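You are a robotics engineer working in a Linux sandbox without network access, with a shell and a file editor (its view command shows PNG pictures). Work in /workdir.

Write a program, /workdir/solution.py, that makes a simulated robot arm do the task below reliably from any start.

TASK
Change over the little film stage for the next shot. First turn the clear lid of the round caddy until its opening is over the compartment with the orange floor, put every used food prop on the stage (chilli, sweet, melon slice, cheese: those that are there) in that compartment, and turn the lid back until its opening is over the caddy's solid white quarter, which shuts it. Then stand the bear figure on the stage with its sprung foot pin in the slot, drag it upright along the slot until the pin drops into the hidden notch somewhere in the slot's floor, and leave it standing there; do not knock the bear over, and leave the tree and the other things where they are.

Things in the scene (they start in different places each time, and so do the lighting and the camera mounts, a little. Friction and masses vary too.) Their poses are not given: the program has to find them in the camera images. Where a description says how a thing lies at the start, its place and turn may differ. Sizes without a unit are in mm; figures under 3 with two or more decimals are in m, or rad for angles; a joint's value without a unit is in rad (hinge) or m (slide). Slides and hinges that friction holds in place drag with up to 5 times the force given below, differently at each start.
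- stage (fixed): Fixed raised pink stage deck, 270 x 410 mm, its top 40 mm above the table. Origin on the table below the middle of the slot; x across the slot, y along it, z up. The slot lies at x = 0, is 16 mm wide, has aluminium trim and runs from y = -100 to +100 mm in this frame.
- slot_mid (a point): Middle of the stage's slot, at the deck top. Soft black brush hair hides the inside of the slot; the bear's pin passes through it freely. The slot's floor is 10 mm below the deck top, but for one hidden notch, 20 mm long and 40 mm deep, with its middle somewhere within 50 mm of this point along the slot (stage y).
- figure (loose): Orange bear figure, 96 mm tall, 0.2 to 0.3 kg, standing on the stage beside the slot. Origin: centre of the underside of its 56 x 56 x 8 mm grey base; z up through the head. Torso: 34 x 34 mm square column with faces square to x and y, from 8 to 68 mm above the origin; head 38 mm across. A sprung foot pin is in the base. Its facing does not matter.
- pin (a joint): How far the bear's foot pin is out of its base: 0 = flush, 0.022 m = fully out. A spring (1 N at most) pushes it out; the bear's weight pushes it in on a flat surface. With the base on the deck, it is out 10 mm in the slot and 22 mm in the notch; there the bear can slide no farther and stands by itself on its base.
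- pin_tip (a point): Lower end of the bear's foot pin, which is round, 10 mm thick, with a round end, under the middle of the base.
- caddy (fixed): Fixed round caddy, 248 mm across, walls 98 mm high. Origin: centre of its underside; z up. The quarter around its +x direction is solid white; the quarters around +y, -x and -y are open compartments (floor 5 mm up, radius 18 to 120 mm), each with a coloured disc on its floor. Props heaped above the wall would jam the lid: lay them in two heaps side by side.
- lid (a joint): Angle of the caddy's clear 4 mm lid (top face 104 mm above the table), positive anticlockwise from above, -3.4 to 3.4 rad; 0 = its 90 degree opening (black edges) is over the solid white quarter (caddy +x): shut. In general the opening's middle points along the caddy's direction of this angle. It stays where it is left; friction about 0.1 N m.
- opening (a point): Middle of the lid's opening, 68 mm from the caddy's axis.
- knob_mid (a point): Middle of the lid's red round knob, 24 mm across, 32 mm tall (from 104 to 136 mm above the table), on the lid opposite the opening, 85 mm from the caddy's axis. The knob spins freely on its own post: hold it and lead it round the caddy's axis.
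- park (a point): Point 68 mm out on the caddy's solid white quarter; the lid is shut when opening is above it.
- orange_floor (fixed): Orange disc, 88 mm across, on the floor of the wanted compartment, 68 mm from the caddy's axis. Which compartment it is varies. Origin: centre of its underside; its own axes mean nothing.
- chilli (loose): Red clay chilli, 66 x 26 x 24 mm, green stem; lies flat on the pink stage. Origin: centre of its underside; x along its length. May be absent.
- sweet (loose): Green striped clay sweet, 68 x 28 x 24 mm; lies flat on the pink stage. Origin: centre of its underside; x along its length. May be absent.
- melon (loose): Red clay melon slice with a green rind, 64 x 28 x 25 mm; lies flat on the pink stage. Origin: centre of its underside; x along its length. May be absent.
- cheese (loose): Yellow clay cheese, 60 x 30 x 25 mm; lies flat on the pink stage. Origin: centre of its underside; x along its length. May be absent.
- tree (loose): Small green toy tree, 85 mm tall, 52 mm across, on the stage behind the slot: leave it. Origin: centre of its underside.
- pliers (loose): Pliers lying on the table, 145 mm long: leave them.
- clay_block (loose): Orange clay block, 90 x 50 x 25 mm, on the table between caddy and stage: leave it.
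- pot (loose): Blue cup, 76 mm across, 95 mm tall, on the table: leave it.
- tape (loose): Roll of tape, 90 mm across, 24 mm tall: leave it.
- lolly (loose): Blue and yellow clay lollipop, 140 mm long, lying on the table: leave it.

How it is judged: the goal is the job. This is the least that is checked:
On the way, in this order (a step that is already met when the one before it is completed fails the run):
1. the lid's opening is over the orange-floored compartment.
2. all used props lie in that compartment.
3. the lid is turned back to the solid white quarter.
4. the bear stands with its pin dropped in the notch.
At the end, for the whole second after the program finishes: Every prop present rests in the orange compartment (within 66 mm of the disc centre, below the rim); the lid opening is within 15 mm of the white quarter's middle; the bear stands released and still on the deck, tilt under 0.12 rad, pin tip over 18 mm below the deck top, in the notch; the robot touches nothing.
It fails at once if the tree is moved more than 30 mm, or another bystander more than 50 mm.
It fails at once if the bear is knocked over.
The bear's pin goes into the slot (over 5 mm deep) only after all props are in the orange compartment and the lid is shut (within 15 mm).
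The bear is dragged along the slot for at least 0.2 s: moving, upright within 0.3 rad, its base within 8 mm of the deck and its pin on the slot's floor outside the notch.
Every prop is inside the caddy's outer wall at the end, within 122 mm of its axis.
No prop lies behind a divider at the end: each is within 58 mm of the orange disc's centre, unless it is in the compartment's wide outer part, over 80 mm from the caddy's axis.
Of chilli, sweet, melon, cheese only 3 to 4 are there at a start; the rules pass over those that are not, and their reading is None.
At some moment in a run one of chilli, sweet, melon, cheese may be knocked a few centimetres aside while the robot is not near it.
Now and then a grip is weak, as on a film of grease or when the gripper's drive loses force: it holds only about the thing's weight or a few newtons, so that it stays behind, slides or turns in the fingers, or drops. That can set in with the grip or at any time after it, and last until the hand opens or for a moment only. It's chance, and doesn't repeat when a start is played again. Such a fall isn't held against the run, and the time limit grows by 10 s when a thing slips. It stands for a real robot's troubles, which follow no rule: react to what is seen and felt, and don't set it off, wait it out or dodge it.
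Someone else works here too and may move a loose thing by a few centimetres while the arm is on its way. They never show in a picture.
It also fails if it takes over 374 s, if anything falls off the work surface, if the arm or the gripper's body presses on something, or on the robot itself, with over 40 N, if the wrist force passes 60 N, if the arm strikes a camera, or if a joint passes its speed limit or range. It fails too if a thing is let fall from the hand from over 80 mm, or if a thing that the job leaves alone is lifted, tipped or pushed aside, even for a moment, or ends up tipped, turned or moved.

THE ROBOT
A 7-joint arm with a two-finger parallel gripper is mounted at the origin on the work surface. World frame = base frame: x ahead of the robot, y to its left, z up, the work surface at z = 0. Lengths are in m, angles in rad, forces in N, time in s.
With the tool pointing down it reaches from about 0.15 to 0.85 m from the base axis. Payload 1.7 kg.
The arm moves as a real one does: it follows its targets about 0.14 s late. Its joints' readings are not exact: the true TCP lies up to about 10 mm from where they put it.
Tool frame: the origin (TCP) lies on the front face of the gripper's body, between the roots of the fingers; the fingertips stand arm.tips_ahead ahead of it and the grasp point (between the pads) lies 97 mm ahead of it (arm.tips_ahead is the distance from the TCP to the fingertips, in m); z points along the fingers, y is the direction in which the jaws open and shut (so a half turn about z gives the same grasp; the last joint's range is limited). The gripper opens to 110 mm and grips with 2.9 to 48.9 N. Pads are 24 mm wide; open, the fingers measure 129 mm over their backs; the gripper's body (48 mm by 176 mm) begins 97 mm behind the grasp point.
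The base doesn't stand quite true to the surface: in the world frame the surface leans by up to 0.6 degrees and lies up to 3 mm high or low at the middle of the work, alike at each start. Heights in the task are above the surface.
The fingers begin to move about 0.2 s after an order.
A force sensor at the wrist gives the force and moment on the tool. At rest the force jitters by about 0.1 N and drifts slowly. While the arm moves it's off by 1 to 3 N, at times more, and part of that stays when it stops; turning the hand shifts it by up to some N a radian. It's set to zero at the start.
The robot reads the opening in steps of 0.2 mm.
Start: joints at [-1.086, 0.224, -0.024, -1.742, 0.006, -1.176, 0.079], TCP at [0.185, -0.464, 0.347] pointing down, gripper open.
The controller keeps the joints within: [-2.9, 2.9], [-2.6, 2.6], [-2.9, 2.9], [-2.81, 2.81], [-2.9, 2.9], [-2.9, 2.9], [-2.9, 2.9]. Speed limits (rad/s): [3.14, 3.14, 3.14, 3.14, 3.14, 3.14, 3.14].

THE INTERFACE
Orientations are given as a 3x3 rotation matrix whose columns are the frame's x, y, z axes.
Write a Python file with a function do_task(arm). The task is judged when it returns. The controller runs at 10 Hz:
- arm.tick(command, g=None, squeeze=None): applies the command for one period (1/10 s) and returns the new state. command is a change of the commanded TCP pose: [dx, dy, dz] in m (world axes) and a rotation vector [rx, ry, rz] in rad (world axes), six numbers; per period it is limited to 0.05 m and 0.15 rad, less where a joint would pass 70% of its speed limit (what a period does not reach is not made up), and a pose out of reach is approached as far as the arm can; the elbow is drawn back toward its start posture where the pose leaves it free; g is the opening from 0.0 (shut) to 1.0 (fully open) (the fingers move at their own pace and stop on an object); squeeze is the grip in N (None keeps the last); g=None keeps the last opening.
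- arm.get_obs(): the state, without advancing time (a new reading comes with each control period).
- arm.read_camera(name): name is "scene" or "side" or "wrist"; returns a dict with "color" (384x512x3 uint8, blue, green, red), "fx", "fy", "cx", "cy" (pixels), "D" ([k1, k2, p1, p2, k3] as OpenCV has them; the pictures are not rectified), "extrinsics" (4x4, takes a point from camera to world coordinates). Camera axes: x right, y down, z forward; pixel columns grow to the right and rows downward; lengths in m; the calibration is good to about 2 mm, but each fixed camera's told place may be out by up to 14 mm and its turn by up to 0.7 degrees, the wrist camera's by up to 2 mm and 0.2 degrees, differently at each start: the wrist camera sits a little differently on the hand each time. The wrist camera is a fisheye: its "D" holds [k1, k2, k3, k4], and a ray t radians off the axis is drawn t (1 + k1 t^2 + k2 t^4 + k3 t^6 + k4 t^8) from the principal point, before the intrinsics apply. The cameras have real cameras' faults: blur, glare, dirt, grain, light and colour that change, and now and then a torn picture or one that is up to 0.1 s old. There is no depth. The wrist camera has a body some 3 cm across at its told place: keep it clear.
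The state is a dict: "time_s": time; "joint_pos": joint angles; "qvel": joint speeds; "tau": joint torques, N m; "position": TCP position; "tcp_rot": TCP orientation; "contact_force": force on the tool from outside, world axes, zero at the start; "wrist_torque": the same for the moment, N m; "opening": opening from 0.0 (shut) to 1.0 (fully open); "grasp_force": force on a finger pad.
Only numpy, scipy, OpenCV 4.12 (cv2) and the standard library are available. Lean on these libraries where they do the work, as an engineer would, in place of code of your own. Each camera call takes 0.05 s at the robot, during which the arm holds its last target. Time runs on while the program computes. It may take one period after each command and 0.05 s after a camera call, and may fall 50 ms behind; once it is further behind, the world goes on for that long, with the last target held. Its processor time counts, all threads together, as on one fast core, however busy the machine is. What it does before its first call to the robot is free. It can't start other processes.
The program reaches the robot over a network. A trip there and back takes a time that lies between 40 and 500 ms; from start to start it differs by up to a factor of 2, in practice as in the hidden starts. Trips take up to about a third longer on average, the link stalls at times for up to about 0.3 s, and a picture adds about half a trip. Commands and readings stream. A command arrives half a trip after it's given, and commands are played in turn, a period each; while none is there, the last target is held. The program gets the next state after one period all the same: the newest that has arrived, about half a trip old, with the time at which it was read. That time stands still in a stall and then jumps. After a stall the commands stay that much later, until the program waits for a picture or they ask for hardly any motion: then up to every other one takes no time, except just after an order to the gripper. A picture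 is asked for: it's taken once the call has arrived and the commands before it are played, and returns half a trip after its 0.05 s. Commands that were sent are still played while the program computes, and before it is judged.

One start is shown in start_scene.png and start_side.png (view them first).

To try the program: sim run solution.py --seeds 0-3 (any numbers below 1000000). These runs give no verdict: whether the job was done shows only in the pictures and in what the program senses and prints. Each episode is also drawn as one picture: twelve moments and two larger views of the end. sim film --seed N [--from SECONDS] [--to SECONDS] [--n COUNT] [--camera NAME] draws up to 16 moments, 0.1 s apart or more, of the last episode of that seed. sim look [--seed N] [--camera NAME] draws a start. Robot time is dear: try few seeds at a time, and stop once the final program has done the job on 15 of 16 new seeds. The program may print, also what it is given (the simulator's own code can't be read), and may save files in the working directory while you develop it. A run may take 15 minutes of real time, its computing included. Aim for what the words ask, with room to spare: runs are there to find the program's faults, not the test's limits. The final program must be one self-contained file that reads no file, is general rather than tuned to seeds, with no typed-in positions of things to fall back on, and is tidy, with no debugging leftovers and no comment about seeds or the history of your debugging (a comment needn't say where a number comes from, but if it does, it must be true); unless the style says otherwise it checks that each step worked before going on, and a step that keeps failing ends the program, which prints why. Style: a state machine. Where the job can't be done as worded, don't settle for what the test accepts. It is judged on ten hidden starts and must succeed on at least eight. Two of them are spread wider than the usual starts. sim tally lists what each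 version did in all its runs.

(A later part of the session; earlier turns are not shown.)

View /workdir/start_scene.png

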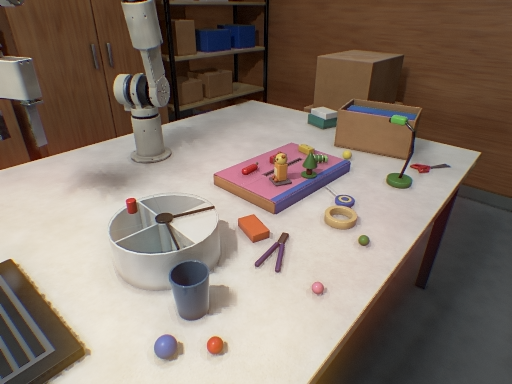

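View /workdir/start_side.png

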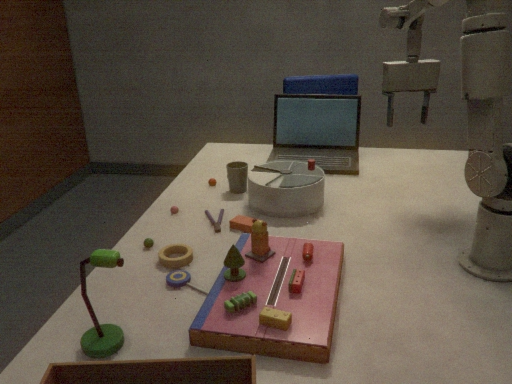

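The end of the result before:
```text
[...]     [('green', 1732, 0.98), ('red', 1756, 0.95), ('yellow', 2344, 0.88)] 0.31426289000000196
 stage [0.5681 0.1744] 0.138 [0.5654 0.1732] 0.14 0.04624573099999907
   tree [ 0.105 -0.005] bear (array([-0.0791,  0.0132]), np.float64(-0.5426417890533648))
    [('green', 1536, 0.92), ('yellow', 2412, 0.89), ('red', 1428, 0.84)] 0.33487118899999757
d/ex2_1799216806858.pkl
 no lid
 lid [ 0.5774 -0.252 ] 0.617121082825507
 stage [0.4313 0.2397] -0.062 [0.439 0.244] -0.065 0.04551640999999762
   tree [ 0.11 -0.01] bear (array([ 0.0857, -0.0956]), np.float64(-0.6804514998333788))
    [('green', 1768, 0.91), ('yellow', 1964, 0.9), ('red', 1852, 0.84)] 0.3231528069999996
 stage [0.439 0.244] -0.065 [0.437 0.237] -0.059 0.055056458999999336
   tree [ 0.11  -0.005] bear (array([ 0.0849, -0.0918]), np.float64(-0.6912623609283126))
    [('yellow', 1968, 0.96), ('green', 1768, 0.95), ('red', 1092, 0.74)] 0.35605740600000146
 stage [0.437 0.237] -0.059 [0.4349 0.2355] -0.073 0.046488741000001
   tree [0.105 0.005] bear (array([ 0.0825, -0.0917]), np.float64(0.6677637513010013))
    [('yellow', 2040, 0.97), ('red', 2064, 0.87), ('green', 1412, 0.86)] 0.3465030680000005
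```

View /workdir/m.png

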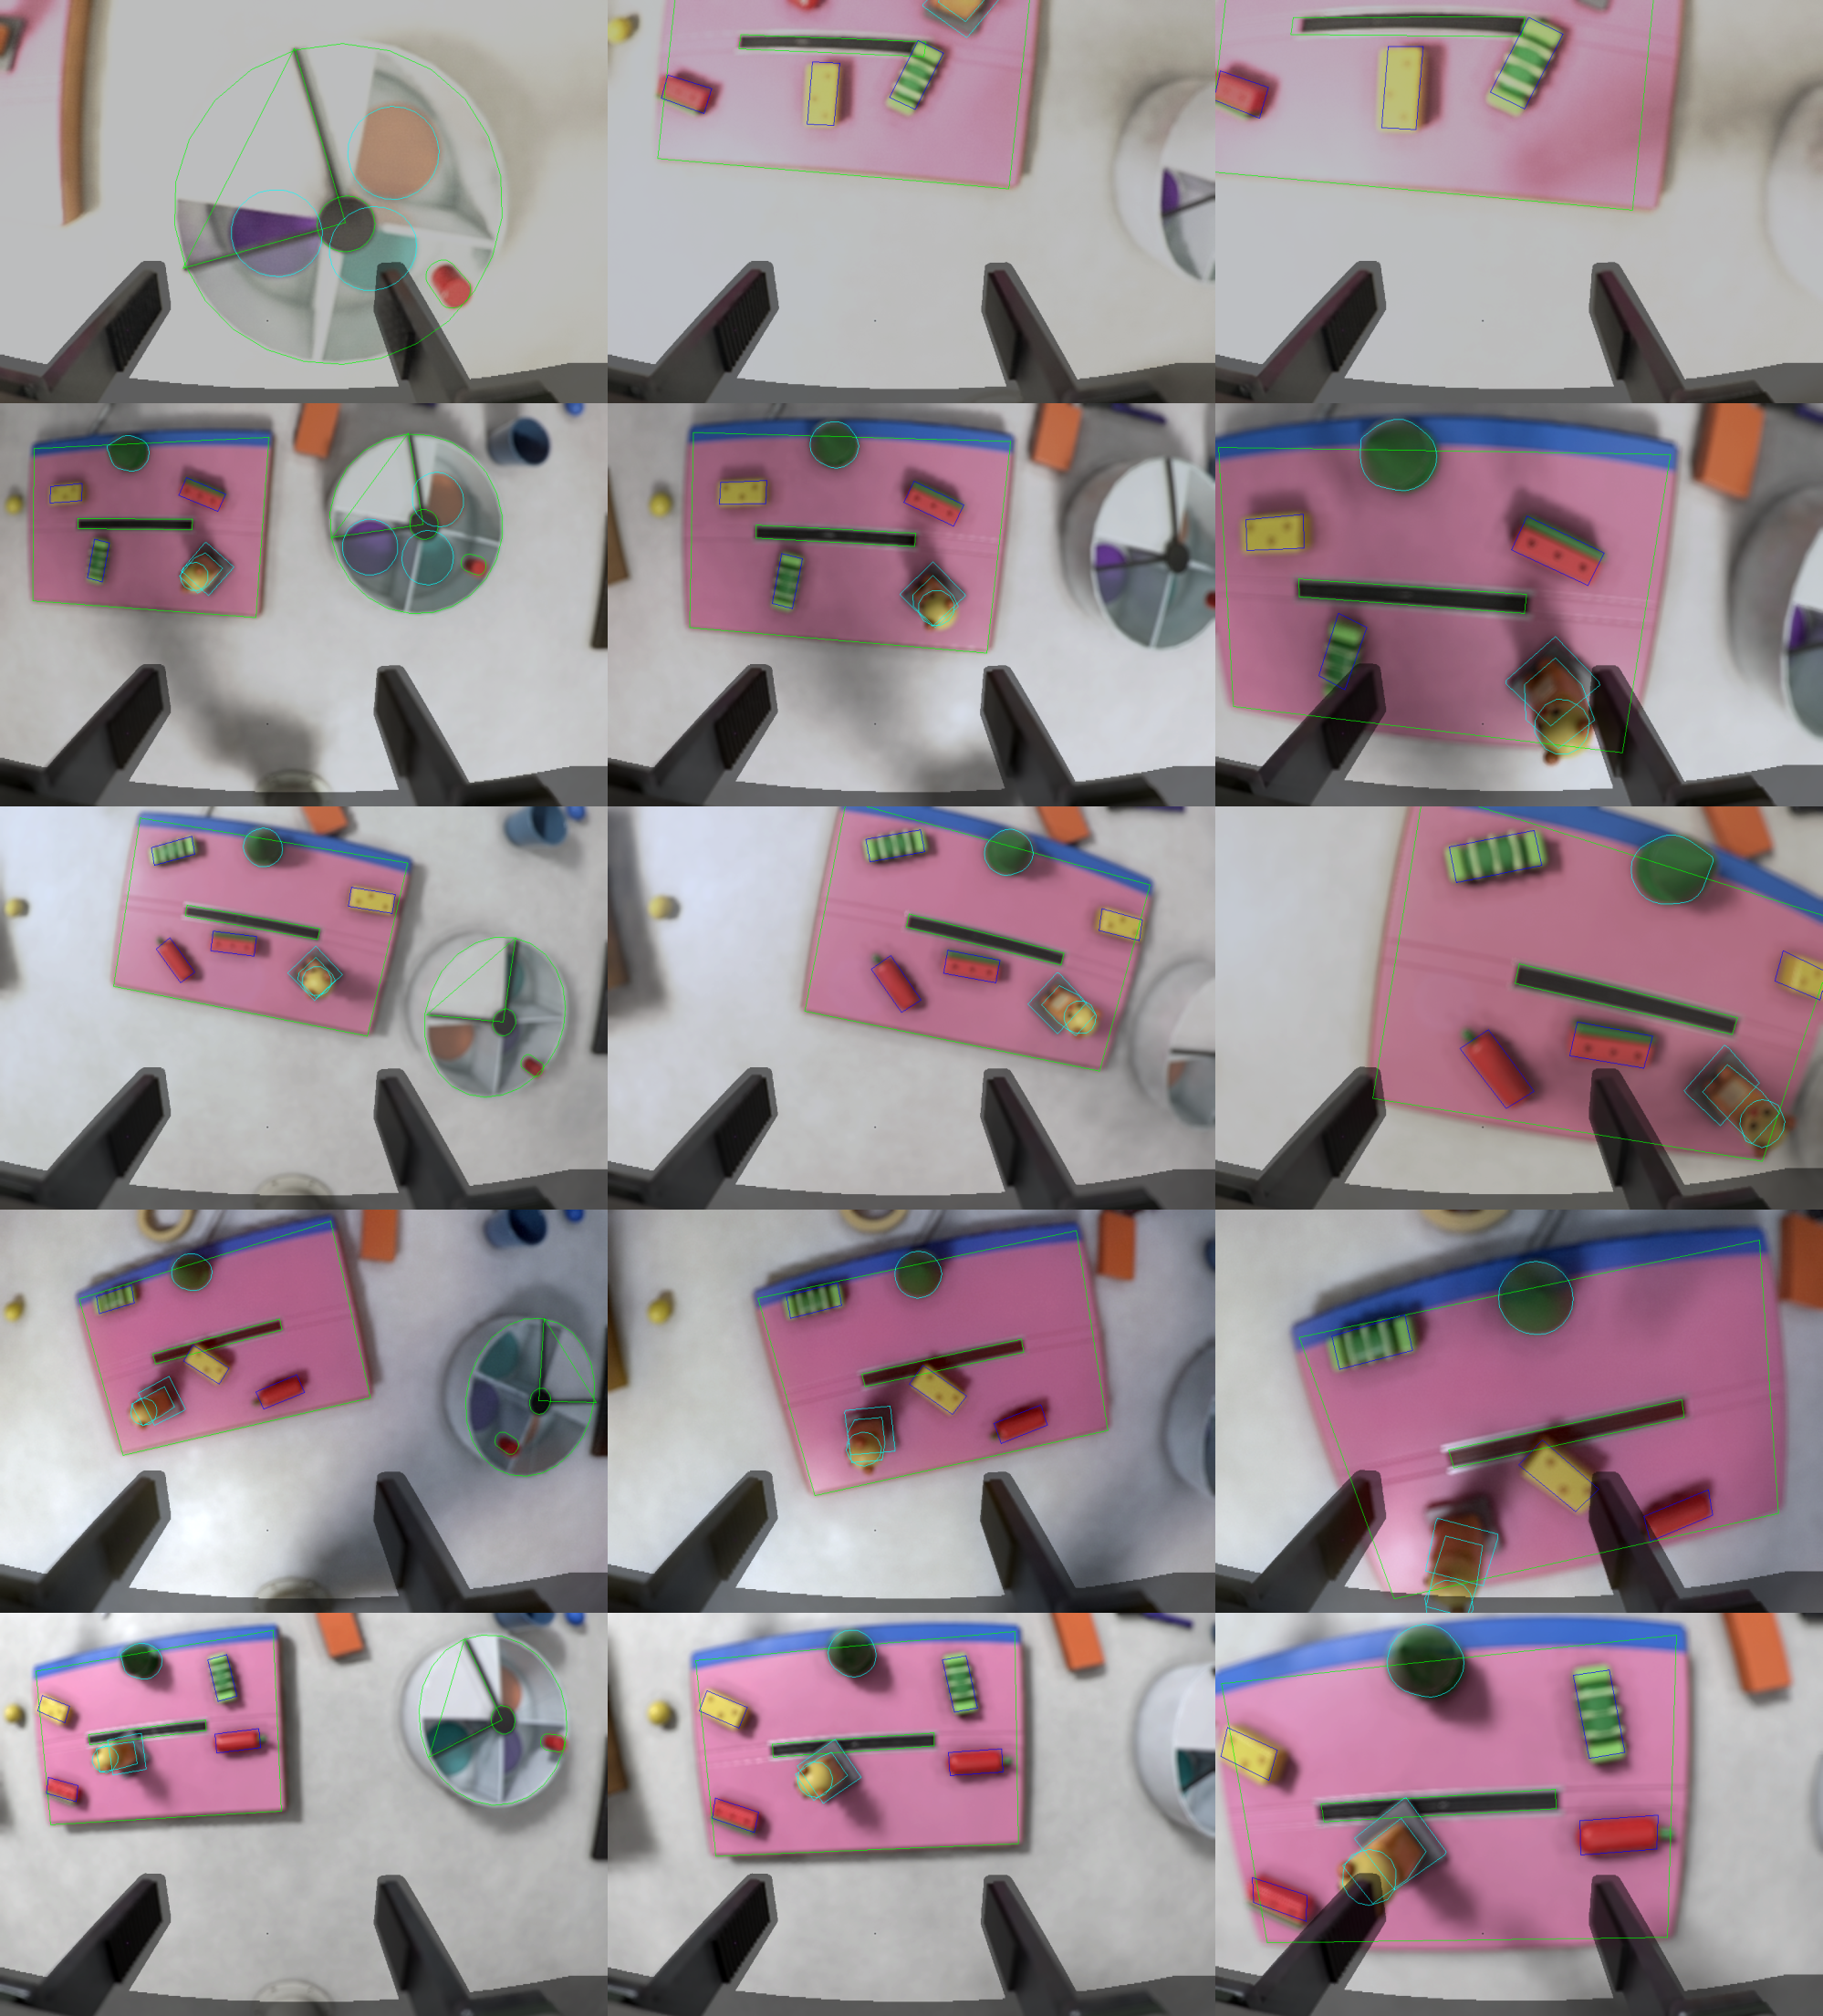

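```bash
cd /workdir; cat > p2.py <<'E'


# ---------------------------------------------------------------------------- the hand

class Hand:
    """The gripper, always pointing down.  Places are those of the point between the fingertips."""

    TURN_RANGE = 2.6   # how far the heading may lie from the arm's own direction
    SOFT_LEAD = 0.0025  # the target's lead over the hand where something rigid may be met

    def __init__(self, arm):
        self.arm = arm
        self.state = arm.get_obs()
        self.target = self.tips
        self.yaw = self.start_yaw = float(bearing(self.state["tcp_rot"][:2, 0]))
        self.gap_order, self.squeeze = MAX_GAP, 15.0
        self.sensor_offset = np.zeros(2)
        self.white = None

    @property
    def tips(self):
        return self.state["position"] - self.arm.tips_ahead * UP

    @property
    def pose(self):
        heading = self.yaw + wrap(bearing(self.state["tcp_rot"][:2, 0]) - self.yaw)
        return Pose(self.tips[:2], heading, self.tips[2])

    @property
    def gap(self):
        return self.state["opening"] * MAX_GAP

    @property
    def force(self):
        """Force on the hand, less the sensor's offset that turns with it."""
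        return self.state["contact_force"] - at_height(self.sensor_offset @ self._turned(), 0.0)

    def _turned(self):
        return self.pose.axes() - Pose(np.zeros(2), self.start_yaw).axes()

    def learn_sensor_offset(self):
        """Call at rest and free of contact, once the hand has turned from its start heading."""
        if abs(self.yaw - self.start_yaw) > 0.5:
            self.sensor_offset = np.linalg.solve(self._turned().T, self.state["contact_force"][:2])

    def step(self, shift=(0.0, 0.0, 0.0), turn=0.0):
        self.state = self.arm.tick(np.r_[shift, 0, 0, turn], g=self.gap_order / MAX_GAP, squeeze=self.squeeze)
        self.target = self.target + shift
        self.yaw += turn

    def settle(self):
        for _ in range(15):
            self.step()
            if np.linalg.norm(self.tips - self.target) < 0.0007 and np.abs(self.state["qvel"]).max() < 0.01:
                return

    def headings(self, xy, yaw, period=np.pi):
        """The reachable headings equivalent to yaw at a place, the nearest to the present one first."""
        turns = yaw + period * np.arange(-8, 9)
        return sorted(turns[np.abs(turns - bearing(xy)) <= self.TURN_RANGE], key=lambda a: abs(a - self.yaw))

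    def follow(self, path, seconds, stop=None):
        """Run along path(0..1) -> (place, heading), easing in and out.  False if stop() cut it short."""
        for share in np.linspace(0, 1, int(np.ceil(seconds * 10)) + 1)[1:]:
            place, yaw = path(share * share * (3 - 2 * share))
            self.step(place - self.target, yaw - self.yaw)
            if stop and stop():
                return False
        return True

    def move(self, xy=None, z=None, yaw=None, speed=0.22, stop=None):
        start, start_yaw = self.target, self.yaw
        shift = np.r_[start[:2] if xy is None else xy, start[2] if z is None else z] - start
        turn = 0.0 if yaw is None else yaw - start_yaw
        swing = bearing(start + shift) - bearing(start)
        length = np.linalg.norm(shift)
        seconds = max(length / speed, 2.5 * np.sqrt(length), abs(turn) / 0.95, abs(turn - swing) / 1.2, 0.1)
        return self.follow(lambda s: (start + s * shift, start_yaw + s * turn), seconds, stop)

    def feel(self, direction, distance, lead=SOFT_LEAD, force=4.0, yielding=False, stop=None):
        """Advance until something pushes back (or stop() says so) and return that place, else None.

        The target never runs more than `lead` ahead of the measured place, which bounds the
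        force of a contact however late the link is.  A yielding hand gives way to side forces.
        """
        self.settle()
        rest, start, sent = self.force, self.tips, 0.0
        for _ in range(int(12 * distance / lead) + 40):
            load, gone = self.force - rest, (self.tips - start) @ direction
            if -load @ direction > force or (stop and stop()):
                met = self.tips
                self.step(direction * (gone - sent))
                return met
            if gone > distance - 0.0007:
                return None
            advance = np.clip(min(distance, gone + lead) - sent, 0, lead / 4)
            side = load - direction * (load @ direction)
            relief = 2e-5 * np.clip(side - np.clip(side, -2, 2), -15, 15) if yielding else 0
            self.step(direction * advance + relief)
            sent += advance
        return self.tips

    def lower(self, z, lead=SOFT_LEAD, stop=None):
        """Feel down to height z; the height of a contact on the way, else None."""
        met = self.feel(-UP, self.target[2] - z, lead, stop=stop) if self.target[2] > z else None
        return None if met is None else met[2]

    def set_gap(self, gap, squeeze=None, rate=0.008):
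        """Work the fingers, by `rate` a period, and wait until they are still."""
        self.squeeze = squeeze or self.squeeze
        start = self.gap
        for self.gap_order in np.linspace(start, gap, int(abs(gap - start) / rate) + 2)[1:]:
            self.step()
        readings = {}
        for count in range(25):
            self.step()
            readings[self.state["time_s"]] = self.gap
            still = len(readings) >= 3 and np.ptp(list(readings.values())[-3:]) < 0.0005
            blocked = gap < start and self.state["grasp_force"] > 0.5 * self.squeeze
            if still and (blocked or abs(self.gap - gap) < 0.0015 or count > 10):
                return

    def grip(self, width, squeeze):
        """Close gently on a thing of about this width, then keep squeezing."""
        self.set_gap(max(width - 0.012, 0.0), squeeze)
        self.gap_order = 0.0

    def look(self):
        for _ in range(3):
            self.step()
        shot = self.arm.read_camera("wrist")
        self.state = self.arm.get_obs()
        view = View(shot, self.pose, self.gap, self.arm.tips_ahead, self.white)
        self.white = view.white
        return view

    def look_down_on(self, xy, z, yaw):
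        """Look with the camera straight above a place and the fingertips at height z."""
        self.gap_order = MAX_GAP
        self.move(xy - Pose(np.zeros(2), yaw).world(CAMERA_AHEAD), z, yaw)
        return self.look()

    def clearance(self, pose, gap, obstacles):
        """Room between the hand at a pose and obstacle points (x, y, height of the top)."""
        local = np.abs(pose.local(obstacles[:, :2]))
        above = obstacles[:, 2] - pose.z
        fingers = box_distance(local - [0, (gap + FINGER_THICKNESS) / 2], [PAD_HALF, FINGER_THICKNESS / 2])
        carriages = box_distance(local - [0, gap / 2 + CARRIAGE_HALF[1]], CARRIAGE_HALF)
        body = box_distance(local, BODY_HALF)
        return min(fingers[above > 0.002].min(initial=1.0),
                   carriages[above > self.arm.tips_ahead - CARRIAGE_DEPTH - 0.004].min(initial=1.0),
                   body[above > self.arm.tips_ahead - 0.003].min(initial=1.0))


def block(pose, half, height):
    """Obstacle points of a box."""
    return pose.solid((lattice(half, 0.004).reshape(-1, 2), height))


def column(pose, radius, height):
    """Obstacle points of a cylinder."""
    filled = lattice(radius, 0.004).reshape(-1, 2)
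    return pose.solid((filled[np.linalg.norm(filled, axis=1) < radius], height), (circle(radius, 60), height))


# ---------------------------------------------------------------------------- the job

class Changeover:
    """The state machine.  Each state is a method that returns the next state, or None at the end."""

    # Places over the table from which the first look is taken, and how often a state may be entered.
    SURVEY = ((0.56, 0.0), (0.56, -0.28), (0.56, 0.28), (0.68, -0.15), (0.68, 0.15), (0.42, 0.0))
    VISITS = dict(turn_lid=8, check_lid=9, inspect_stage=14, approach_prop=24, grip_prop=14,
                  carry_prop=10, lay_prop=10, approach_bear=10, grip_bear=6, carry_bear=6)
    USUAL_VISITS = 5

    GRIP_RISE = 0.005   # fingertips above the surface when gripping a prop or the knob
    BEAR_GRIP = 0.016   # fingertips above the bear's underside
    BEAR_LIFT = 0.007   # low, so that a bear that slips lands on its base
    DRAG_FROM = 0.078   # along the slot, clear of any place where the notch may be

    def __init__(self, arm):
        self.hand = Hand(arm)
        self.lid = self.stage = self.tree = self.bear = None
        self.white = self.compartment = None   # direction of the white quarter; pose of the orange one
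        self.lid_angle = self.lid_goal = 0.0   # as the lid's joint has them
        self.lid_felt = False
        self.deck_touches = []
        self.props = []                        # where the props were last seen, the next one first
        self.owed = Counter()                  # props still to be put away, by colour
        self.stowed = 0
        self.heaps_tidy = True
        self.lost_at = None
        self.held = None                       # pose of the held thing in the hand's frame
        self.held_gap = 0.0
        self.drag_sign = 0
        self.visits = Counter()

    def run(self):
        state = self.survey
        while state:
            name = state.__name__
            self.visits[name] += 1
            if self.visits[name] > self.VISITS.get(name, self.USUAL_VISITS):
                raise Failure(f"the step '{name}' keeps failing")
            self.say(name)
            state = state()

    def say(self, text):
        print(f"{self.hand.state['time_s']:6.1f} s  {text}")

    @property
    def travel_height(self):
        return self.lid.z + KNOB_HEIGHT + 0.033

    def rise(self):
        if self.hand.target[2] < self.travel_height - 0.002:
            self.hand.move(z=self.travel_height)

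    # ------------------------------------------------------------------------ the caddy and its lid

    def survey(self):
        """Find the caddy and the stage roughly, from high up."""
        for spot in self.SURVEY:
            view = self.hand.look_down_on(np.array(spot), 0.42, 0.0)
            self.hand.learn_sensor_offset()
            self.lid = self.lid or find_lid(view, Pose(np.array(spot) - [0.05, 0], 0.0, LID_TOP), 0.42)
            self.stage = self.stage or find_deck(view, DECK_TOP)
            if self.lid and self.stage:
                return self.study_caddy
        raise Failure("the caddy or the stage is nowhere to be seen")

    def look_at_caddy(self, attempt):
        """Look down the caddy's axis; each attempt turns the hand, to get clear of dirt and glare."""
        yaw = bearing(self.lid.xy) + (0.0, 0.7, -0.7)[attempt % 3]
        return self.hand.look_down_on(self.lid.xy + 0.02 * unit(yaw), self.lid.z + 0.15, yaw)

    def study_caddy(self):
        """Find the white quarter, the orange compartment and the lid's angle."""
        for attempt in range(3):
            view = self.look_at_caddy(attempt)
            lid = find_lid(view, self.lid, 0.03)
            directions = lid and find_compartments(view, lid)
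            if directions:
                self.lid, self.white = lid, directions[0]
                self.compartment = Pose(lid.xy, directions[1])
                self.lid_angle = wrap(lid.yaw - self.white)
                self.lid_goal = self.lid_angle + wrap(directions[1] - lid.yaw)
                if abs(self.lid_goal) > np.pi + 0.01:
                    self.lid_goal = wrap(self.lid_goal)
                return self.measure_axis
        self.lid = None
        return self.survey

    def measure_axis(self):
        """Sight the hub from close by on opposite sides, which cancels the camera's mounting error."""
        self.hand.move(self.lid.xy, self.lid.z + 0.06)
        sightings = []
        for side in (1, -1):
            self.hand.move(yaw=bearing(self.lid.xy) + side * np.pi / 2)
            view = self.hand.look()
            sightings.append((view, find_lid(view, self.lid, 0.015)))
        if not all(lid for _, lid in sightings):
            return self.measure_axis
        places = np.array([lid.xy for _, lid in sightings])
        slopes = np.array([(view.origin[:2] - lid.xy) / (view.origin[2] - lid.z) for view, lid in sightings])
        spread = slopes[0] - slopes[1]
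        higher = (places[1] - places[0]) @ spread / (spread @ spread)
        self.lid = Pose(places.mean(axis=0), self.lid.yaw, self.lid.z + np.clip(higher, -0.015, 0.015))
        self.compartment.xy = self.lid.xy
        return self.turn_lid

    def turn_lid(self):
        """Lead the knob round to the goal, with the jaws square to its way."""
        hand, turn = self.hand, self.lid_goal - self.lid_angle

        def knob_at(share):
            return knob_pose(replace(self.lid, yaw=self.lid.yaw + share * turn)).xy

        def heading(start, share):
            arm = bearing(knob_at(share))
            return np.clip(start + share * turn, arm - hand.TURN_RANGE, arm + hand.TURN_RANGE)

        def cost(start):
            askew = max(abs(heading(start, share) - start - share * turn) for share in (0, 0.5, 1))
            return askew + 0.05 * abs(start - hand.yaw)

        start = min(self.lid.yaw + np.pi * np.arange(-3, 4), key=cost)
        self.rise()
        hand.gap_order = 0.05
        hand.move(knob_at(0), self.lid.z + KNOB_HEIGHT + 0.018, heading(start, 0))
        hand.move(z=self.lid.z + (0.008 if self.lid_felt else 0.014), speed=0.08)
        top = hand.lower(self.lid.z - 0.02)
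        if top is None:
            raise Failure("the fingers did not meet the lid where it was seen")
        if not self.lid_felt:
            self.stage.z = top - LID_TOP + DECK_TOP
            self.lid.z, self.lid_felt = top, True
        height = top + 0.007
        hand.move(z=height)
        hand.grip(2 * KNOB_RADIUS, 12.0)
        if abs(hand.gap - 2 * KNOB_RADIUS) < 0.005:
            rest = hand.force
            if not hand.follow(lambda s: (at_height(knob_at(s), height), heading(start, s)),
                               0.8 + abs(turn) / 0.7, lambda: np.linalg.norm(hand.force - rest) > 35):
                self.say("the lid resists")
            hand.settle()
            self.lid_angle += turn / 2 + wrap(bearing(self.lid.xy - hand.tips[:2]) - self.lid.yaw - turn / 2)
        hand.set_gap(0.045)
        self.rise()
        return self.check_lid

    def check_lid(self):
        for attempt in range(3):
            lid = find_lid(self.look_at_caddy(attempt), self.lid, 0.015)
            if lid:
                break
        else:
            raise Failure("the lid's edges cannot be made out")
        self.lid.yaw = lid.yaw
        self.lid_angle += wrap(lid.yaw - self.white - self.lid_angle)
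        shutting = self.lid_goal == 0
        self.say(f"the lid is {np.degrees(self.lid_angle - self.lid_goal):.1f} degrees from its goal")
        if abs(self.lid_angle - self.lid_goal) > 0.07:
            return self.turn_lid
        return self.approach_bear if shutting else self.inspect_stage

    # ------------------------------------------------------------------------ seeing the stage

    def deck_height(self, xy):
        """The deck's height at a place, from a plane through the touches so far."""
        if not self.deck_touches:
            return self.stage.z
        touches = np.array(self.deck_touches)
        middle = touches.mean(axis=0)
        spread = touches - middle
        slope = np.linalg.solve(spread[:, :2].T @ spread[:, :2] + 0.002 * np.eye(2), spread[:, :2].T @ spread[:, 2])
        return middle[2] + (xy - middle[:2]) @ slope

    def track_figures(self, view):
        """Update the tree and the bear where they show; return the mask of all else in the picture."""
        def places(known):
            if known:
                return known.xy + lattice(0.08, 0.0025)
            return self.stage.world(lattice(DECK_HALF + 0.02, 0.0025))

        def in_sight(thing):
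            shape = view.silhouette(tree_parts(thing))
            whole = view.sample(thing.xy + circle(0.04)[None], thing.z + 0.05, view.clear)[0].mean()
            return whole > 0.75 and np.vdot(shape, view.clear) > 0.8 * shape.sum()

        if not self.tree or in_sight(self.tree):
            self.tree = find_tree(view, places(self.tree), self.stage.z, 0.0025) or self.tree
        if not self.bear or in_sight(self.bear):
            self.bear = find_bear(view, places(self.bear), self.stage.z, 0.0025) or self.bear
        parts = (tree_parts(self.tree) if self.tree else []) + (bear_parts(self.bear) if self.bear else [])
        return view.clear * (1 - view.silhouette(parts, grow=4))

    def look_at_stage(self, along):
        """Look at the whole stage from a place along the slot; return the view and the props on the deck."""
        self.rise()
        for aside in (0.0, 0.04, -0.04, 0.08):
            view = self.hand.look_down_on(self.stage.world([0.025, along + aside]), self.stage.z + 0.27,
                                          self.stage.yaw)
            first = not (self.tree and self.bear)
            if first:
                self.stage = find_deck(view, self.stage.z) or self.stage
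            self.tree, self.bear, known = None, None, (self.tree, self.bear)
            free = self.track_figures(view)
            stage = fit_slot(view, self.stage, free, 0.03 if first else 0.012)
            self.stage = stage or self.stage
            if stage and self.tree and self.bear:
                return view, find_props(view, self.stage, DECK_HALF + 0.02, free)
            self.tree, self.bear = known
        raise Failure("the slot, the tree or the standing bear cannot be made out")

    # ------------------------------------------------------------------------ the props

    def inspect_stage(self):
        """List the props on the deck; it counts as empty only if it looks so from two places."""
        side = 0.05 * (-1) ** self.visits["inspect_stage"]
        self.props = self.look_at_stage(side)[1] or self.look_at_stage(-side)[1]
        seen = Counter(prop.colour for prop in self.props)
        self.owed |= Counter(prop.colour for prop in self.props if prop.score > 0.75)
        self.say(f"on the stage: {dict(seen) or 'no props'}")
        if self.owed - seen:
            return self.search_prop
        if self.props:
            return self.choose_prop()
        if self.stowed < 3:
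            raise Failure(f"only {self.stowed} props were found")
        return self.check_caddy

    def choose_prop(self):
        """Take the prop with the most room about it next, of equals the nearest to the caddy."""
        if not self.props:
            return self.inspect_stage
        self.props.sort(key=lambda prop: 0.002 * prop.distance(self.lid.xy) - self.plan_grip(prop)[2])
        return self.approach_prop

    def obstacles(self, view=None, besides=None):
        """Points that the hand must keep clear of; a view adds whatever lies on the table."""
        table = self.stage.z - DECK_TOP
        points = [column(self.tree, TREE_RADIUS + 0.004, TREE_HEIGHT),
                  block(self.bear, BASE_HALF + 0.002, 0.012), column(self.bear, BASE_HALF, BEAR_HEIGHT),
                  column(knob_pose(self.lid), KNOB_RADIUS + 0.002, KNOB_HEIGHT)]
        points += [block(prop, PROP_HALF + 0.001, PROP_HEIGHT) for prop in self.props if prop is not besides]
        if besides and besides.z < table + DECK_TOP / 2:
            points += [block(self.stage, DECK_HALF + 0.003, 0.0), column(self.lid, CADDY_RADIUS + 0.002, -0.012)]
            if view:
                places = besides.xy + lattice(0.08, 0.003)
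                taken = view.sample(places, table + 0.012, view.coloured)[0] > 0.5
                points.append(at_height(places[taken & (box_distance(besides.local(places), PROP_HALF) > 0.01)],
                                        table + 0.03))
        return np.vstack(points)

    def plan_grip(self, prop, view=None):
        """The hand's pose and gap that leave the most room on all sides, and that room."""
        obstacles = self.obstacles(view, prop)
        obstacles = obstacles[np.linalg.norm(obstacles[:, :2] - prop.xy, axis=1) < 0.11]
        grips = [(turn, along, aside, gap, 0.03 / np.cos(turn) + 2 * PAD_HALF * np.tan(abs(turn)))
                 for turn in (0.0, 0.3, -0.3) for along in (0.0, 0.007, -0.007, 0.014, -0.014)
                 for aside in (0.0, 0.004, -0.004) for gap in (0.052, 0.046, 0.04)]
        grips += [(np.pi / 2, along, 0.0, gap, 0.068) for along in (0.0, 0.006, -0.006) for gap in (0.086, 0.078)]
        best = None
        for turn, along, aside, gap, width in grips:
            pose = Pose(prop.xy, prop.yaw + turn, prop.z)
            pose.xy = pose.world([along, aside])
            cost = 0.005 * abs(turn) + 0.2 * abs(along) + 0.1 * abs(aside)
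            room = min((gap - width) / 2 - abs(aside), 0.009)
            if best is None or room - cost > best[2]:
                room = min(room, self.hand.clearance(pose, gap, obstacles))
                if best is None or room - cost > best[2]:
                    best = pose, gap, room - cost
        return best

    def refind_prop(self, view, reach):
        """Update the props about the next one; False if that one is not there."""
        prop = self.props[0]
        free = self.track_figures(view) * (1 - view.silhouette(knob_parts(self.lid), grow=4))
        found = find_props(view, Pose(prop.xy, self.hand.yaw, prop.z), (reach + 0.04,) * 2, free)
        if abs(prop.z - self.stage.z) < DECK_TOP / 2:
            found = [other for other in found if box_distance(self.stage.local(other.xy), DECK_HALF) < 0.01]
        same = [other for other in found if other.colour == prop.colour and other.distance(prop.xy) < reach]
        if not same:
            return False
        self.props[0] = min(same, key=lambda other: other.distance(prop.xy))
        for index, old in enumerate(self.props[1:], 1):
            self.props[index] = next((new for new in found if new is not self.props[0] and new.score > 0.75
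                                      and new.colour == old.colour and new.distance(old.xy) < 0.05), old)
        return True

    def approach_prop(self):
        """Come down over the prop, looking twice on the way in case something has moved."""
        hand = self.hand
        self.rise()
        if abs(self.props[0].z - self.stage.z) < DECK_TOP / 2:
            self.props[0].z = self.deck_height(self.props[0].xy)
        pose, _, _ = self.plan_grip(self.props[0])
        hand.gap_order = 0.09
        hand.move(pose.xy, self.travel_height, hand.headings(pose.xy, pose.yaw)[0])
        view = hand.look()
        if not self.refind_prop(view, 0.07):
            return self.inspect_stage
        pose, hand.gap_order, room = self.plan_grip(self.props[0], view)
        if room < -0.008:
            self.say("no room for the fingers")
            self.props.append(self.props.pop(0))
            return self.approach_prop
        hand.move(pose.xy, yaw=hand.headings(pose.xy, pose.yaw)[0])
        hand.move(z=pose.z + PROP_HEIGHT + 0.013)
        before = self.props[0]
        if not self.refind_prop(hand.look(), 0.03):
            return self.approach_prop
        after = self.props[0]
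        if after.distance(before.xy) > 0.007 or abs(wrap(after.yaw - before.yaw, np.pi)) > 0.3:
            self.say("the prop has moved")
            return self.approach_prop
        hand.move(pose.xy + after.xy - before.xy)
        return self.grip_prop

    def prop_in_hand(self):
        """The held prop's pose in the hand's frame, or None."""
        view, hand = self.hand.look(), self.hand.pose
        if self.hand.gap < 0.015:
            return None
        between = corners([0.06, self.hand.gap / 2 + 0.002])
        mask = view.silhouette([hand.solid((between, -self.GRIP_RISE), (between, PROP_HEIGHT))])
        found = find_props(view, replace(hand, z=hand.z - self.GRIP_RISE), (0.06, 0.05), mask)
        if not found:
            return None
        return replace(found[0], xy=hand.local(found[0].xy), yaw=wrap(found[0].yaw - hand.yaw, np.pi))

    def grip_prop(self):
        """Touch the surface on both sides of the prop, grip, lift it a little and see that it came along."""
        hand, prop = self.hand, self.props[0]
        surface = hand.lower(prop.z - 0.015)
        if surface is None or surface > prop.z + 0.013:
            self.say("the fingers did not reach the surface")
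            return self.approach_prop
        if abs(surface - self.stage.z) < DECK_TOP / 2:
            self.deck_touches.append(np.r_[hand.tips[:2], surface])
            self.stage.z = self.deck_height(self.stage.xy)
        open_gap = hand.gap
        hand.move(z=surface + self.GRIP_RISE)
        hand.grip(0.024, 18.0)
        self.held_gap = hand.gap
        if hand.gap > 0.015:
            hand.move(z=surface + self.GRIP_RISE + 0.025, speed=0.06)
            self.held = self.prop_in_hand()
            firm = hand.state["grasp_force"] > 0.5 * hand.squeeze and abs(hand.gap - self.held_gap) < 0.004
            aimed = hand.pose.local(prop.xy)[0]
            if self.held and firm and abs(self.held.xy[0] - aimed) < 0.007:
                return self.carry_prop
            hand.lower(surface + self.GRIP_RISE + 0.002, lead=0.006)
        self.say("the prop is not held well")
        hand.set_gap(open_gap)
        return self.approach_prop

    def dropped(self):
        return self.hand.gap < 0.012

    def prop_lost(self):
        self.say("the prop has slipped out")
        self.lost_at = self.hand.tips[:2]
        self.hand.gap_order = 0.02
        self.owed |= Counter([self.props[0].colour])
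        return self.inspect_stage

    def carry_prop(self):
        """Bring the prop over the middle of the compartment, its length along the radius."""
        hand = self.hand
        entry = self.compartment.world([0.073, 0])
        if not (hand.move(z=self.travel_height, stop=self.dropped)
                and hand.move(entry, yaw=hand.headings(entry, self.compartment.yaw)[0], stop=self.dropped)):
            return self.prop_lost()
        self.held = self.prop_in_hand() or self.held
        return self.prop_lost() if self.dropped() else self.lay_prop

    def lay_prop(self):
        """Lower the prop through the opening, move it over its heap, and lay it down there."""
        hand, floor = self.hand, self.lid.z - LID_TOP + FLOOR_TOP
        offset = np.clip(self.held.xy[0], -0.02, 0.02) * unit(hand.yaw)
        hand.move(self.compartment.world([0.073, 0]) - offset, self.lid.z + 0.018)
        if hand.lower(floor + 0.066, lead=0.012) is not None:
            self.say("the prop does not pass the opening")
            self.rise()
            return self.prop_lost() if self.dropped() else self.carry_prop
        if self.dropped():
            self.rise()
            return self.prop_lost()
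        if hand.gap < 0.045:
            side = (-1) ** self.stowed
            inward = max(offset @ unit(self.compartment.yaw), 0.0)
            hand.move(self.compartment.world([0.076, side * (0.019 - 0.5 * inward)]) - offset,
                      yaw=hand.yaw + side * 0.1)
        else:
            self.heaps_tidy = False
        if self.heaps_tidy:
            hand.move(z=min(floor + 0.03 * ((self.stowed + 1) // 2) + 0.013, hand.target[2]), speed=0.05)
        met = hand.lower(floor + 0.009, lead=0.003)
        if met is not None:
            hand.move(z=met + 0.001)
        self.heaps_tidy &= not self.dropped()
        hand.set_gap(hand.gap + 0.007)
        self.rise()
        self.count_stowed(self.props.pop(0).colour)
        return self.choose_prop()

    def count_stowed(self, colour):
        self.owed -= Counter([colour])
        self.stowed += 1

    def props_on_lid(self, view):
        """Props that lie on the lid or across the rim of its opening."""
        mask = view.clear * (1 - view.silhouette(knob_parts(self.lid), grow=3))
        rim = self.lid.solid((np.vstack([[0, 0], CADDY_RADIUS * unit(np.linspace(-0.8, 0.8, 9))]), 0.0))
        outside = (view.red + view.yellow + view.green) * mask * (1 - view.silhouette([rim], grow=3))
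        return [prop for prop in find_props(view, self.lid, (CADDY_RADIUS + 0.02,) * 2, mask)
                if prop.distance(self.lid.xy) < CADDY_RADIUS and view.sample(
                    prop.world(lattice(PROP_HALF, 0.002)), prop.z + PROP_HEIGHT / 2, outside)[0].mean() > 0.12]

    def props_on_table(self, view, around):
        table = self.stage.z - DECK_TOP
        caddy = self.lid.solid((circle(CADDY_RADIUS), 0), (circle(CADDY_RADIUS), -LID_TOP))
        deck = self.stage.solid((lattice(DECK_HALF, 0.03).reshape(-1, 2), 0))
        mask = self.track_figures(view) * (1 - view.silhouette([caddy, deck] + knob_parts(self.lid)))
        return [prop for prop in find_props(view, Pose(around, 0.0, table), (0.16, 0.16), mask)
                if prop.score > 0.7 and 0.0011 < prop.area < 0.0028]

    def search_prop(self):
        """Look for a missing prop on the lid, on the table and in the compartment."""
        missing = self.owed - Counter(prop.colour for prop in self.props)
        near = self.stage.xy if self.lost_at is None else self.lost_at
        between = (self.lid.xy + self.stage.xy) / 2
        spots = [near, self.lid.xy, between] + list(near + circle(0.17, 4))
        for index, spot in enumerate(spots):
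            spot = spot * np.clip(np.linalg.norm(spot), 0.36, 0.8) / np.linalg.norm(spot)
            view = self.hand.look_down_on(spot + 0.03 * unit(bearing(spot)), self.lid.z + 0.2, bearing(spot))
            on_deck = find_props(view, self.stage, DECK_HALF + 0.01, self.track_figures(view))
            on_deck = [new for new in on_deck if new.score > 0.7
                       and all(new.distance(old.xy) > 0.025 for old in self.props)]
            for prop in self.props_on_lid(view) + on_deck + self.props_on_table(view, spot):
                if prop.colour in missing:
                    self.props.insert(0, prop)
                    return self.approach_prop
            if index == 1:
                inside = self.compartment.world(lattice((0.04, 0.035), 0.002) + [0.07, 0])
                shown = [colour for colour in missing if view.sample(
                    inside, self.lid.z - LID_TOP + 0.03, getattr(view, colour))[0].mean() > 0.06]
            if index >= 2 and shown and (index == len(spots) - 1 or self.lid.distance(near) < CADDY_RADIUS):
                self.say("the missing prop lies in the compartment")
                self.count_stowed(shown[0])
                self.heaps_tidy = False
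                return self.choose_prop()
        raise Failure(f"a {next(iter(missing))} prop is missing and cannot be found")

    def check_caddy(self):
        """See that no prop is in the lid's way before it is shut."""
        view = self.look_at_caddy(0)
        self.props = self.props_on_lid(view)
        if self.props:
            self.stowed -= len(self.props)
            return self.approach_prop
        self.lid.yaw = (find_lid(view, self.lid, 0.015) or self.lid).yaw
        self.lid_angle += wrap(self.lid.yaw - self.white - self.lid_angle)
        self.lid_goal = 0.0
        return self.turn_lid

    # ------------------------------------------------------------------------ the bear

    def plan_bear_grip(self):
        """The heading and gap that clear the tree, with the jaws as near along the slot as may be."""
        tree = column(self.tree, TREE_RADIUS, TREE_HEIGHT)

        def merit(grip):
            yaw, gap = grip
            room = self.hand.clearance(replace(self.bear, yaw=yaw), gap, tree)
            return (min(room, 0.012, gap / 2 - 0.022) - 0.003 * abs(wrap(yaw - self.stage.yaw, np.pi))
                    - 0.0005 * abs(yaw - self.stage.yaw))

        return max(((yaw, gap) for yaw in self.hand.headings(self.bear.xy, self.bear.yaw, np.pi / 2)
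                    for gap in (0.074, 0.064, 0.056)), key=merit)

    def approach_bear(self):
        """Hover over the bear until two looks in a row agree on its pose."""
        hand = self.hand
        self.look_at_stage(0.0)
        for _ in range(5):
            before, z = self.bear, self.deck_height(self.bear.xy)
            yaw, gap = self.plan_bear_grip()
            hand.gap_order = 0.1
            hand.move(before.xy, z + BEAR_HEIGHT + 0.02, yaw)
            self.bear = find_bear(hand.look(), before.xy + lattice(0.08, 0.002), z, 0.002)
            if not self.bear:
                self.bear = before
                break
            if self.bear.distance(before.xy) < 0.004 and abs(wrap(self.bear.yaw - yaw, np.pi / 2)) < 0.15:
                hand.gap_order = gap
                hand.move(self.bear.xy, z + BEAR_HEIGHT + 0.006, yaw + wrap(self.bear.yaw - yaw, np.pi / 2))
                return self.grip_bear
        return self.approach_bear

    def bear_in_hand(self):
        """The view and the held bear's place in the hand's frame (None if it does not show there)."""
        view, hand = self.hand.look(), self.hand.pose
        bear = fit_bear(view, Pose(hand.world(self.held.xy), hand.yaw, hand.z - self.BEAR_GRIP))
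        return view, bear and Pose(hand.local(bear.xy))

    def bear_slipping(self):
        """Whether the grip has changed since it was made."""
        hand = self.hand
        return abs(hand.gap - self.held_gap) > 0.0015 or hand.state["grasp_force"] < 0.4 * hand.squeeze

    def let_go_of_bear(self):
        """Stand the bear on the deck, open the hand and go straight up."""
        hand = self.hand
        met = hand.lower(self.deck_height(hand.tips[:2]) + self.BEAR_GRIP - 0.004, lead=0.0015)
        if met is not None:
            hand.move(z=met + 0.0003)
        hand.set_gap(max(hand.gap, self.held_gap) + 0.024, rate=0.004)
        hand.move(z=self.travel_height, speed=0.1)

    def regrip_bear(self, why):
        self.say(why)
        self.let_go_of_bear()
        return self.approach_bear

    def grip_bear(self):
        hand = self.hand
        if hand.lower(self.bear.z + BEAR_HEIGHT - 0.018) is not None:
            self.rise()
            return self.approach_bear
        hand.move(z=self.bear.z + self.BEAR_GRIP, speed=0.07)
        hand.settle()
        hand.grip(2 * TORSO_HALF, 28.0)
        self.held, self.held_gap = Pose(np.zeros(2)), hand.gap
        self.held = self.bear_in_hand()[1]
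        self.held_gap = hand.gap
        if not self.held or abs(hand.gap - 2 * TORSO_HALF) > 0.005 or abs(self.held.xy[0]) > 0.008:
            return self.regrip_bear("the bear is not held squarely")
        return self.carry_bear

    def carry_bear(self):
        """Carry the bear just above the deck to the slot, in short legs with a look after each."""
        hand = self.hand
        across, along = self.stage.local(self.bear.xy)
        if not self.drag_sign or abs(across) > SLOT_HALF_WIDTH:
            self.drag_sign = -1 if along > 0 else 1
            across, along = np.copysign(0.013, across), -self.drag_sign * self.DRAG_FROM
        goal = self.stage.world([across, along])
        goal_yaw = hand.headings(goal, self.stage.yaw)[0]
        keep_off = TREE_RADIUS + BASE_HALF * np.sqrt(2) + 0.008
        place = hand.target[:2]
        for leg in range(16):
            turn = np.clip(goal_yaw - hand.yaw, -0.5, 0.5) if leg and self.tree.distance(place) > keep_off else 0.0
            hand.move(place, self.deck_height(place) + self.BEAR_GRIP + self.BEAR_LIFT, hand.yaw + turn,
                      speed=0.04, stop=self.bear_slipping)
            view, held = self.bear_in_hand()
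            if self.bear_slipping() or not held or held.distance(self.held.xy) > 0.0025:
                return self.regrip_bear("the bear has slipped")
            rest = goal - place
            if np.linalg.norm(rest) < 0.002 and abs(goal_yaw - hand.yaw) < 0.01:
                bear = Pose(hand.pose.world(held.xy), hand.yaw, hand.tips[2] - self.BEAR_GRIP)
                free = view.clear * (1 - view.silhouette(bear_parts(bear), grow=4))
                slot = fit_slot(view, replace(self.stage, z=self.deck_height(place)), free, 0.006)
                if slot:
                    self.stage.xy = self.stage.xy + unit(self.stage.yaw) * -slot.local(
                        self.stage.world([0, along]))[0]
                return self.seat_bear
            onward = place + rest * min(1.0, 0.035 / max(np.linalg.norm(rest), 1e-6))
            room = min(keep_off + 0.002, self.tree.distance(place) + 0.01, self.tree.distance(goal))
            place = self.tree.xy + (onward - self.tree.xy) * max(1.0, room / self.tree.distance(onward))
        return self.regrip_bear("the bear cannot get past the tree")

    def feel_play(self, direction, reach):
        """Feel the pin against a wall ahead and then one behind; the two places, or None."""
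        start = self.hand.target
        walls = []
        for sign in (1, -1):
            gone = (self.hand.target - start) @ direction * sign
            wall = self.hand.feel(sign * direction, reach - gone, lead=0.002, force=3.0, stop=self.bear_slipping)
            if wall is None or self.bear_slipping():
                return None
            walls.append(wall)
            self.hand.move((wall - 0.002 * sign * direction)[:2])
        return walls

    def seat_bear(self):
        """Stand the bear with its pin in the slot, and prove that by feeling both of the slot's walls."""
        hand = self.hand
        across = at_height(unit(self.stage.yaw), 0.0)
        off = self.stage.local(hand.pose.world(self.held.xy))[0]
        if hand.feel(-np.sign(off) * across, abs(off), lead=0.003, force=3.0, stop=self.bear_slipping) is not None:
            hand.move(hand.target[:2] + 0.003 * np.sign(off) * across[:2])
        deck = hand.lower(hand.target[2] - self.BEAR_LIFT - 0.006, lead=0.002, stop=self.bear_slipping)
        if deck is None or self.bear_slipping():
            return self.regrip_bear("the bear did not come to stand on the deck")
        self.deck_touches.append(np.r_[hand.tips[:2], deck - self.BEAR_GRIP])
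        hand.move(z=deck + 0.001)
        walls = self.feel_play(across, 0.012)
        if not walls:
            return self.regrip_bear("the pin is not felt in the slot")
        hand.move(np.mean(walls, axis=0)[:2])
        return self.drag_bear

    def drag_bear(self):
        """Drag the bear along the slot until the pin is caught between the notch's two ends."""
        hand = self.hand
        here = hand.target
        along = self.stage.local(here[:2])[1]
        distance = 0.066 - self.drag_sign * along
        end = here[:2] + self.drag_sign * distance * unit(self.stage.yaw + np.pi / 2)
        way = np.r_[end - here[:2], self.deck_height(end) - self.deck_height(here[:2])]
        way /= np.linalg.norm(way)
        caught = distance > 0 and hand.feel(way, distance, lead=0.004, yielding=True, stop=self.bear_slipping)
        if self.bear_slipping():
            return self.regrip_bear("the bear has slipped")
        if caught is None or caught is False:
            self.drag_sign = -self.drag_sign
            return self.drag_bear
        hand.move((caught - 0.004 * way)[:2])
        walls = self.feel_play(-way, 0.016)
        if self.bear_slipping():
            return self.regrip_bear("the bear has slipped")
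        if not walls:
            return self.drag_bear
        self.say(f"the pin has {1000 * np.linalg.norm(walls[0] - walls[1]):.0f} mm of play")
        hand.move(np.mean(walls, axis=0)[:2])
        return self.release_bear

    def release_bear(self):
        """Let go, and see that the bear stands where it was left."""
        hand = self.hand
        left_at = hand.pose.world(self.held.xy)
        self.let_go_of_bear()
        hand.gap_order = MAX_GAP
        for _ in range(3):
            bear = find_bear(hand.look(), left_at + lattice(0.06, 0.002), self.deck_height(left_at), 0.002)
            if bear and bear.distance(left_at) < 0.009:
                self.say("done: the props are shut away and the bear stands in the notch")
                return None
        return self.approach_bear


def do_task(arm):
    job = Changeover(arm)
    try:
        job.run()
    except Failure as reason:
        job.say(f"stopped: {reason}")
E
cat > wrap.py <<'E'


import pickle as _pk, time as _tm, traceback as _tb, sys as _sys
_do = do_task
class _Rec:
    def __init__(s, arm):
        s.a=arm; s.tips_ahead=arm.tips_ahead; s.ticks=[]; s.shots=[]; s.job=None
    def get_obs(s): return s.a.get_obs()
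    def tick(s,c,g=None,squeeze=None):
        o=s.a.tick(c,g=g,squeeze=squeeze); s.ticks.append((o,np.array(c),g,s.job.hand.target+c[:3],s.job.hand.force)); return o
    def read_camera(s,n):
        c=s.a.read_camera(n); j=s.job; import copy
        f=_sys._getframe(1); names=[]
        while f and f.f_code.co_name!='run': names.append(f.f_code.co_name); f=f.f_back
        s.shots.append((c,s.a.get_obs(),names,copy.deepcopy({k:(dict(vars(v)) if isinstance(v,Pose) else [dict(vars(p)) for p in v] if k=='props' else v) for k,v in vars(j).items() if k in('lid','stage','tree','bear','props','held','compartment','white','deck_touches')}),j.hand.white))
        return c
def do_task(arm):
    r=_Rec(arm); job=r.job=Changeover(r)
    def spy(cls,name,fmt):
        f=getattr(cls,name)
        def g(*a,**k):
            v=f(*a,**k); print('           .',name,fmt(v,a)); return v
        setattr(cls,name,g)
    mm=lambda x: None if x is None else np.round(np.asarray(x)*1000,1)
    if VERBOSE:
        spy(Hand,'feel',lambda v,a:(np.round(a[1],1),mm(v)))
        spy(Hand,'grip',lambda v,a:(mm(a[0].gap),a[0].state['grasp_force']))
        spy(Changeover,'prop_in_hand',lambda v,a:v and (mm(v.xy),round(v.yaw,2),round(v.area*1e6),round(v.score,2),v.colour))
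        spy(Changeover,'bear_in_hand',lambda v,a:v[1] and mm(v[1].xy))
    try:
        globals().get('_hook',lambda j:None)(job)
        job.run()
    except Failure as e: job.say(f'stopped: {e}')
    except Exception: _tb.print_exc(file=_sys.stdout)
    finally:
        n='d/r_%d.pkl'%(_tm.time()*1000%1e9); _pk.dump((r.ticks,r.shots),open(n,'wb')); print(n)
E
cat > mk.sh <<'E'
cat p1.py p2.py > solution.py; (cat solution.py; echo "VERBOSE=${1:-1}"; cat wrap.py) > dev.py
E
sed -i '/^from scipy.spatial.transform/d' p1.py
sh mk.sh; sim run dev.py --seeds 1
```

```text
seed 1: ran (284.77 s, 2.43 s of it while the program computed)
  peaks (forces smoothed over 0.04 s; joint_speed as a share of its limit): {'wrist_N': 19.62, 'joint_speed': 0.49}; upsets: ['sweet knocked at 38.7 s']
  printed:
       0.0 s  survey
       3.4 s  study_caddy
       6.0 s  measure_axis
      13.7 s  turn_lid
               . feel (array([-0., -0., -1.]), array([ 384.8, -319.8,  112.2]))
               . grip (np.float64(23.8), 11.99504479765892)
      30.4 s  check_lid
      33.4 s  the lid is -1.7 degrees from its goal
      33.4 s  inspect_stage
      36.0 s  on the stage: {'green': 1, 'red': 1, 'yellow': 1}
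      36.0 s  approach_prop
      40.3 s  grip_prop
               . feel (array([-0., -0., -1.]), array([450. ,  13.6,  49.2]))
               . grip (np.float64(26.0), 17.94346511363983)
               . prop_in_hand (array([0.4, 2.6]), np.float64(-0.01), 1232, np.float32(0.74), 'red')
      53.1 s  carry_prop
               . prop_in_hand (array([1.4, 1.8]), np.float64(-0.04), 1220, np.float32(0.7), 'red')
      56.6 s  lay_prop
               . feel (array([-0., -0., -1.]), None)
               . feel (array([-0., -0., -1.]), None)
      66.6 s  approach_prop
      72.0 s  grip_prop
               . feel (array([-0., -0., -1.]), array([494.8, 116.6,  49.6]))
               . grip (np.float64(29.9), 16.082917749881744)
               . prop_in_hand (array([1.4, 2.1]), np.float64(0.05), 1500, np.float32(0.83), 'yellow')
      83.6 s  carry_prop
               . prop_in_hand (array([3.5, 1.9]), np.float64(-0.01), 1780, np.float32(0.83), 'yellow')
      87.8 s  lay_prop
               . feel (array([-0., -0., -1.]), None)
               . feel (array([-0., -0., -1.]), array([ 375.7, -394.4,   37. ]))
     101.4 s  approach_prop
     105.5 s  inspect_stage
     108.0 s  on the stage: {'green': 1}
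     108.0 s  approach_prop
     112.5 s  grip_prop
               . feel (array([-0., -0., -1.]), array([547.2, 319.7,  52.5]))
               . grip (np.float64(28.0), 17.95345366001129)
               . prop_in_hand (array([0.9, 1.7]), np.float64(0.01), 1668, np.float32(0.88), 'green')
     125.1 s  carry_prop
               . prop_in_hand (array([19.7, -0.3]), np.float64(-0.07), 1876, np.float32(0.83), 'green')
     130.1 s  lay_prop
               . feel (array([-0., -0., -1.]), array([ 365.2, -418.3,  107.9]))
     133.7 s  the prop does not pass the opening
     134.4 s  carry_prop
               . prop_in_hand (array([18.8, -0.4]), np.float64(-0.08), 1828, np.float32(0.83), 'green')
     135.8 s  lay_prop
               . feel (array([-0., -0., -1.]), array([ 366.3, -418.2,  101.4]))
     139.3 s  the prop does not pass the opening
     140.0 s  carry_prop
               . prop_in_hand (array([-8.4,  2.3]), np.float64(-0.07), 1852, np.float32(0.84), 'green')
     141.3 s  lay_prop
               . feel (array([-0., -0., -1.]), None)
               . feel (array([-0., -0., -1.]), array([ 394.4, -420.7,   44.7]))
     151.5 s  inspect_stage
     156.3 s  on the stage: no props
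     156.3 s  check_caddy
     159.7 s  turn_lid
               . feel (array([-0., -0., -1.]), array([ 525. , -340.8,  113.3]))
               . grip (np.float64(23.8), 11.991190016269684)
     174.1 s  check_lid
     175.7 s  the lid is 0.3 degrees from its goal
     175.7 s  approach_bear
     182.6 s  grip_bear
               . feel (array([-0., -0., -1.]), None)
               . grip (np.float64(34.8), 27.23587229847908)
               . bear_in_hand [-9.5  6.7]
     193.3 s  the bear is not held squarely
               . feel (array([-0., -0., -1.]), array([432.4, 199.8,  66.5]))
     197.1 s  approach_bear
     202.6 s  grip_bear
               . feel (array([-0., -0., -1.]), None)
               . grip (np.float64(34.8), 27.22733572125435)
               . bear_in_hand [-6.3  4.4]
     212.2 s  carry_bear
               . bear_in_hand [0.2 3.9]
     213.3 s  the bear has slipped
               . feel (array([-0., -0., -1.]), array([431.5, 203.1,  66.6]))
     219.9 s  approach_bear
     225.8 s  grip_bear
               . feel (array([-0., -0., -1.]), None)
               . grip (np.float64(33.8), 28.352882489562035)
               . bear_in_hand [-2.2  4.3]
     235.9 s  carry_bear
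               . bear_in_hand [-2.   4.3]
               . bear_in_hand [-3.2  4.9]
               . bear_in_hand [-2.1  3.3]
     240.3 s  seat_bear
               . feel (array([1. , 0.2, 0. ]), None)
               . feel (array([-0., -0., -1.]), array([505. , 189.4,  61.7]))
               . feel (array([1. , 0.2, 0. ]), array([509.3, 190.4,  62.8]))
               . feel (array([-1. , -0.2, -0. ]), array([495.1, 187.1,  62.7]))
     255.5 s  drag_bear
               . feel (array([ 0.2, -1. , -0. ]), array([523.8,  94.6,  62.3]))
               . feel (array([-0.2,  1. ,  0. ]), array([521.3, 105.5,  62.4]))
               . feel (array([ 0.2, -1. , -0. ]), array([523.7,  94.9,  62.3]))
     277.8 s  the pin has 11 mm of play
     278.0 s  release_bear
               . feel (array([-0., -0., -1.]), None)
     283.2 s  done: the props are shut away and the bear stands in the notch
    d/r_218283221.pkl
seed 1 drawn, picture: /workdir/pics/film_11_1.png
1 run
```

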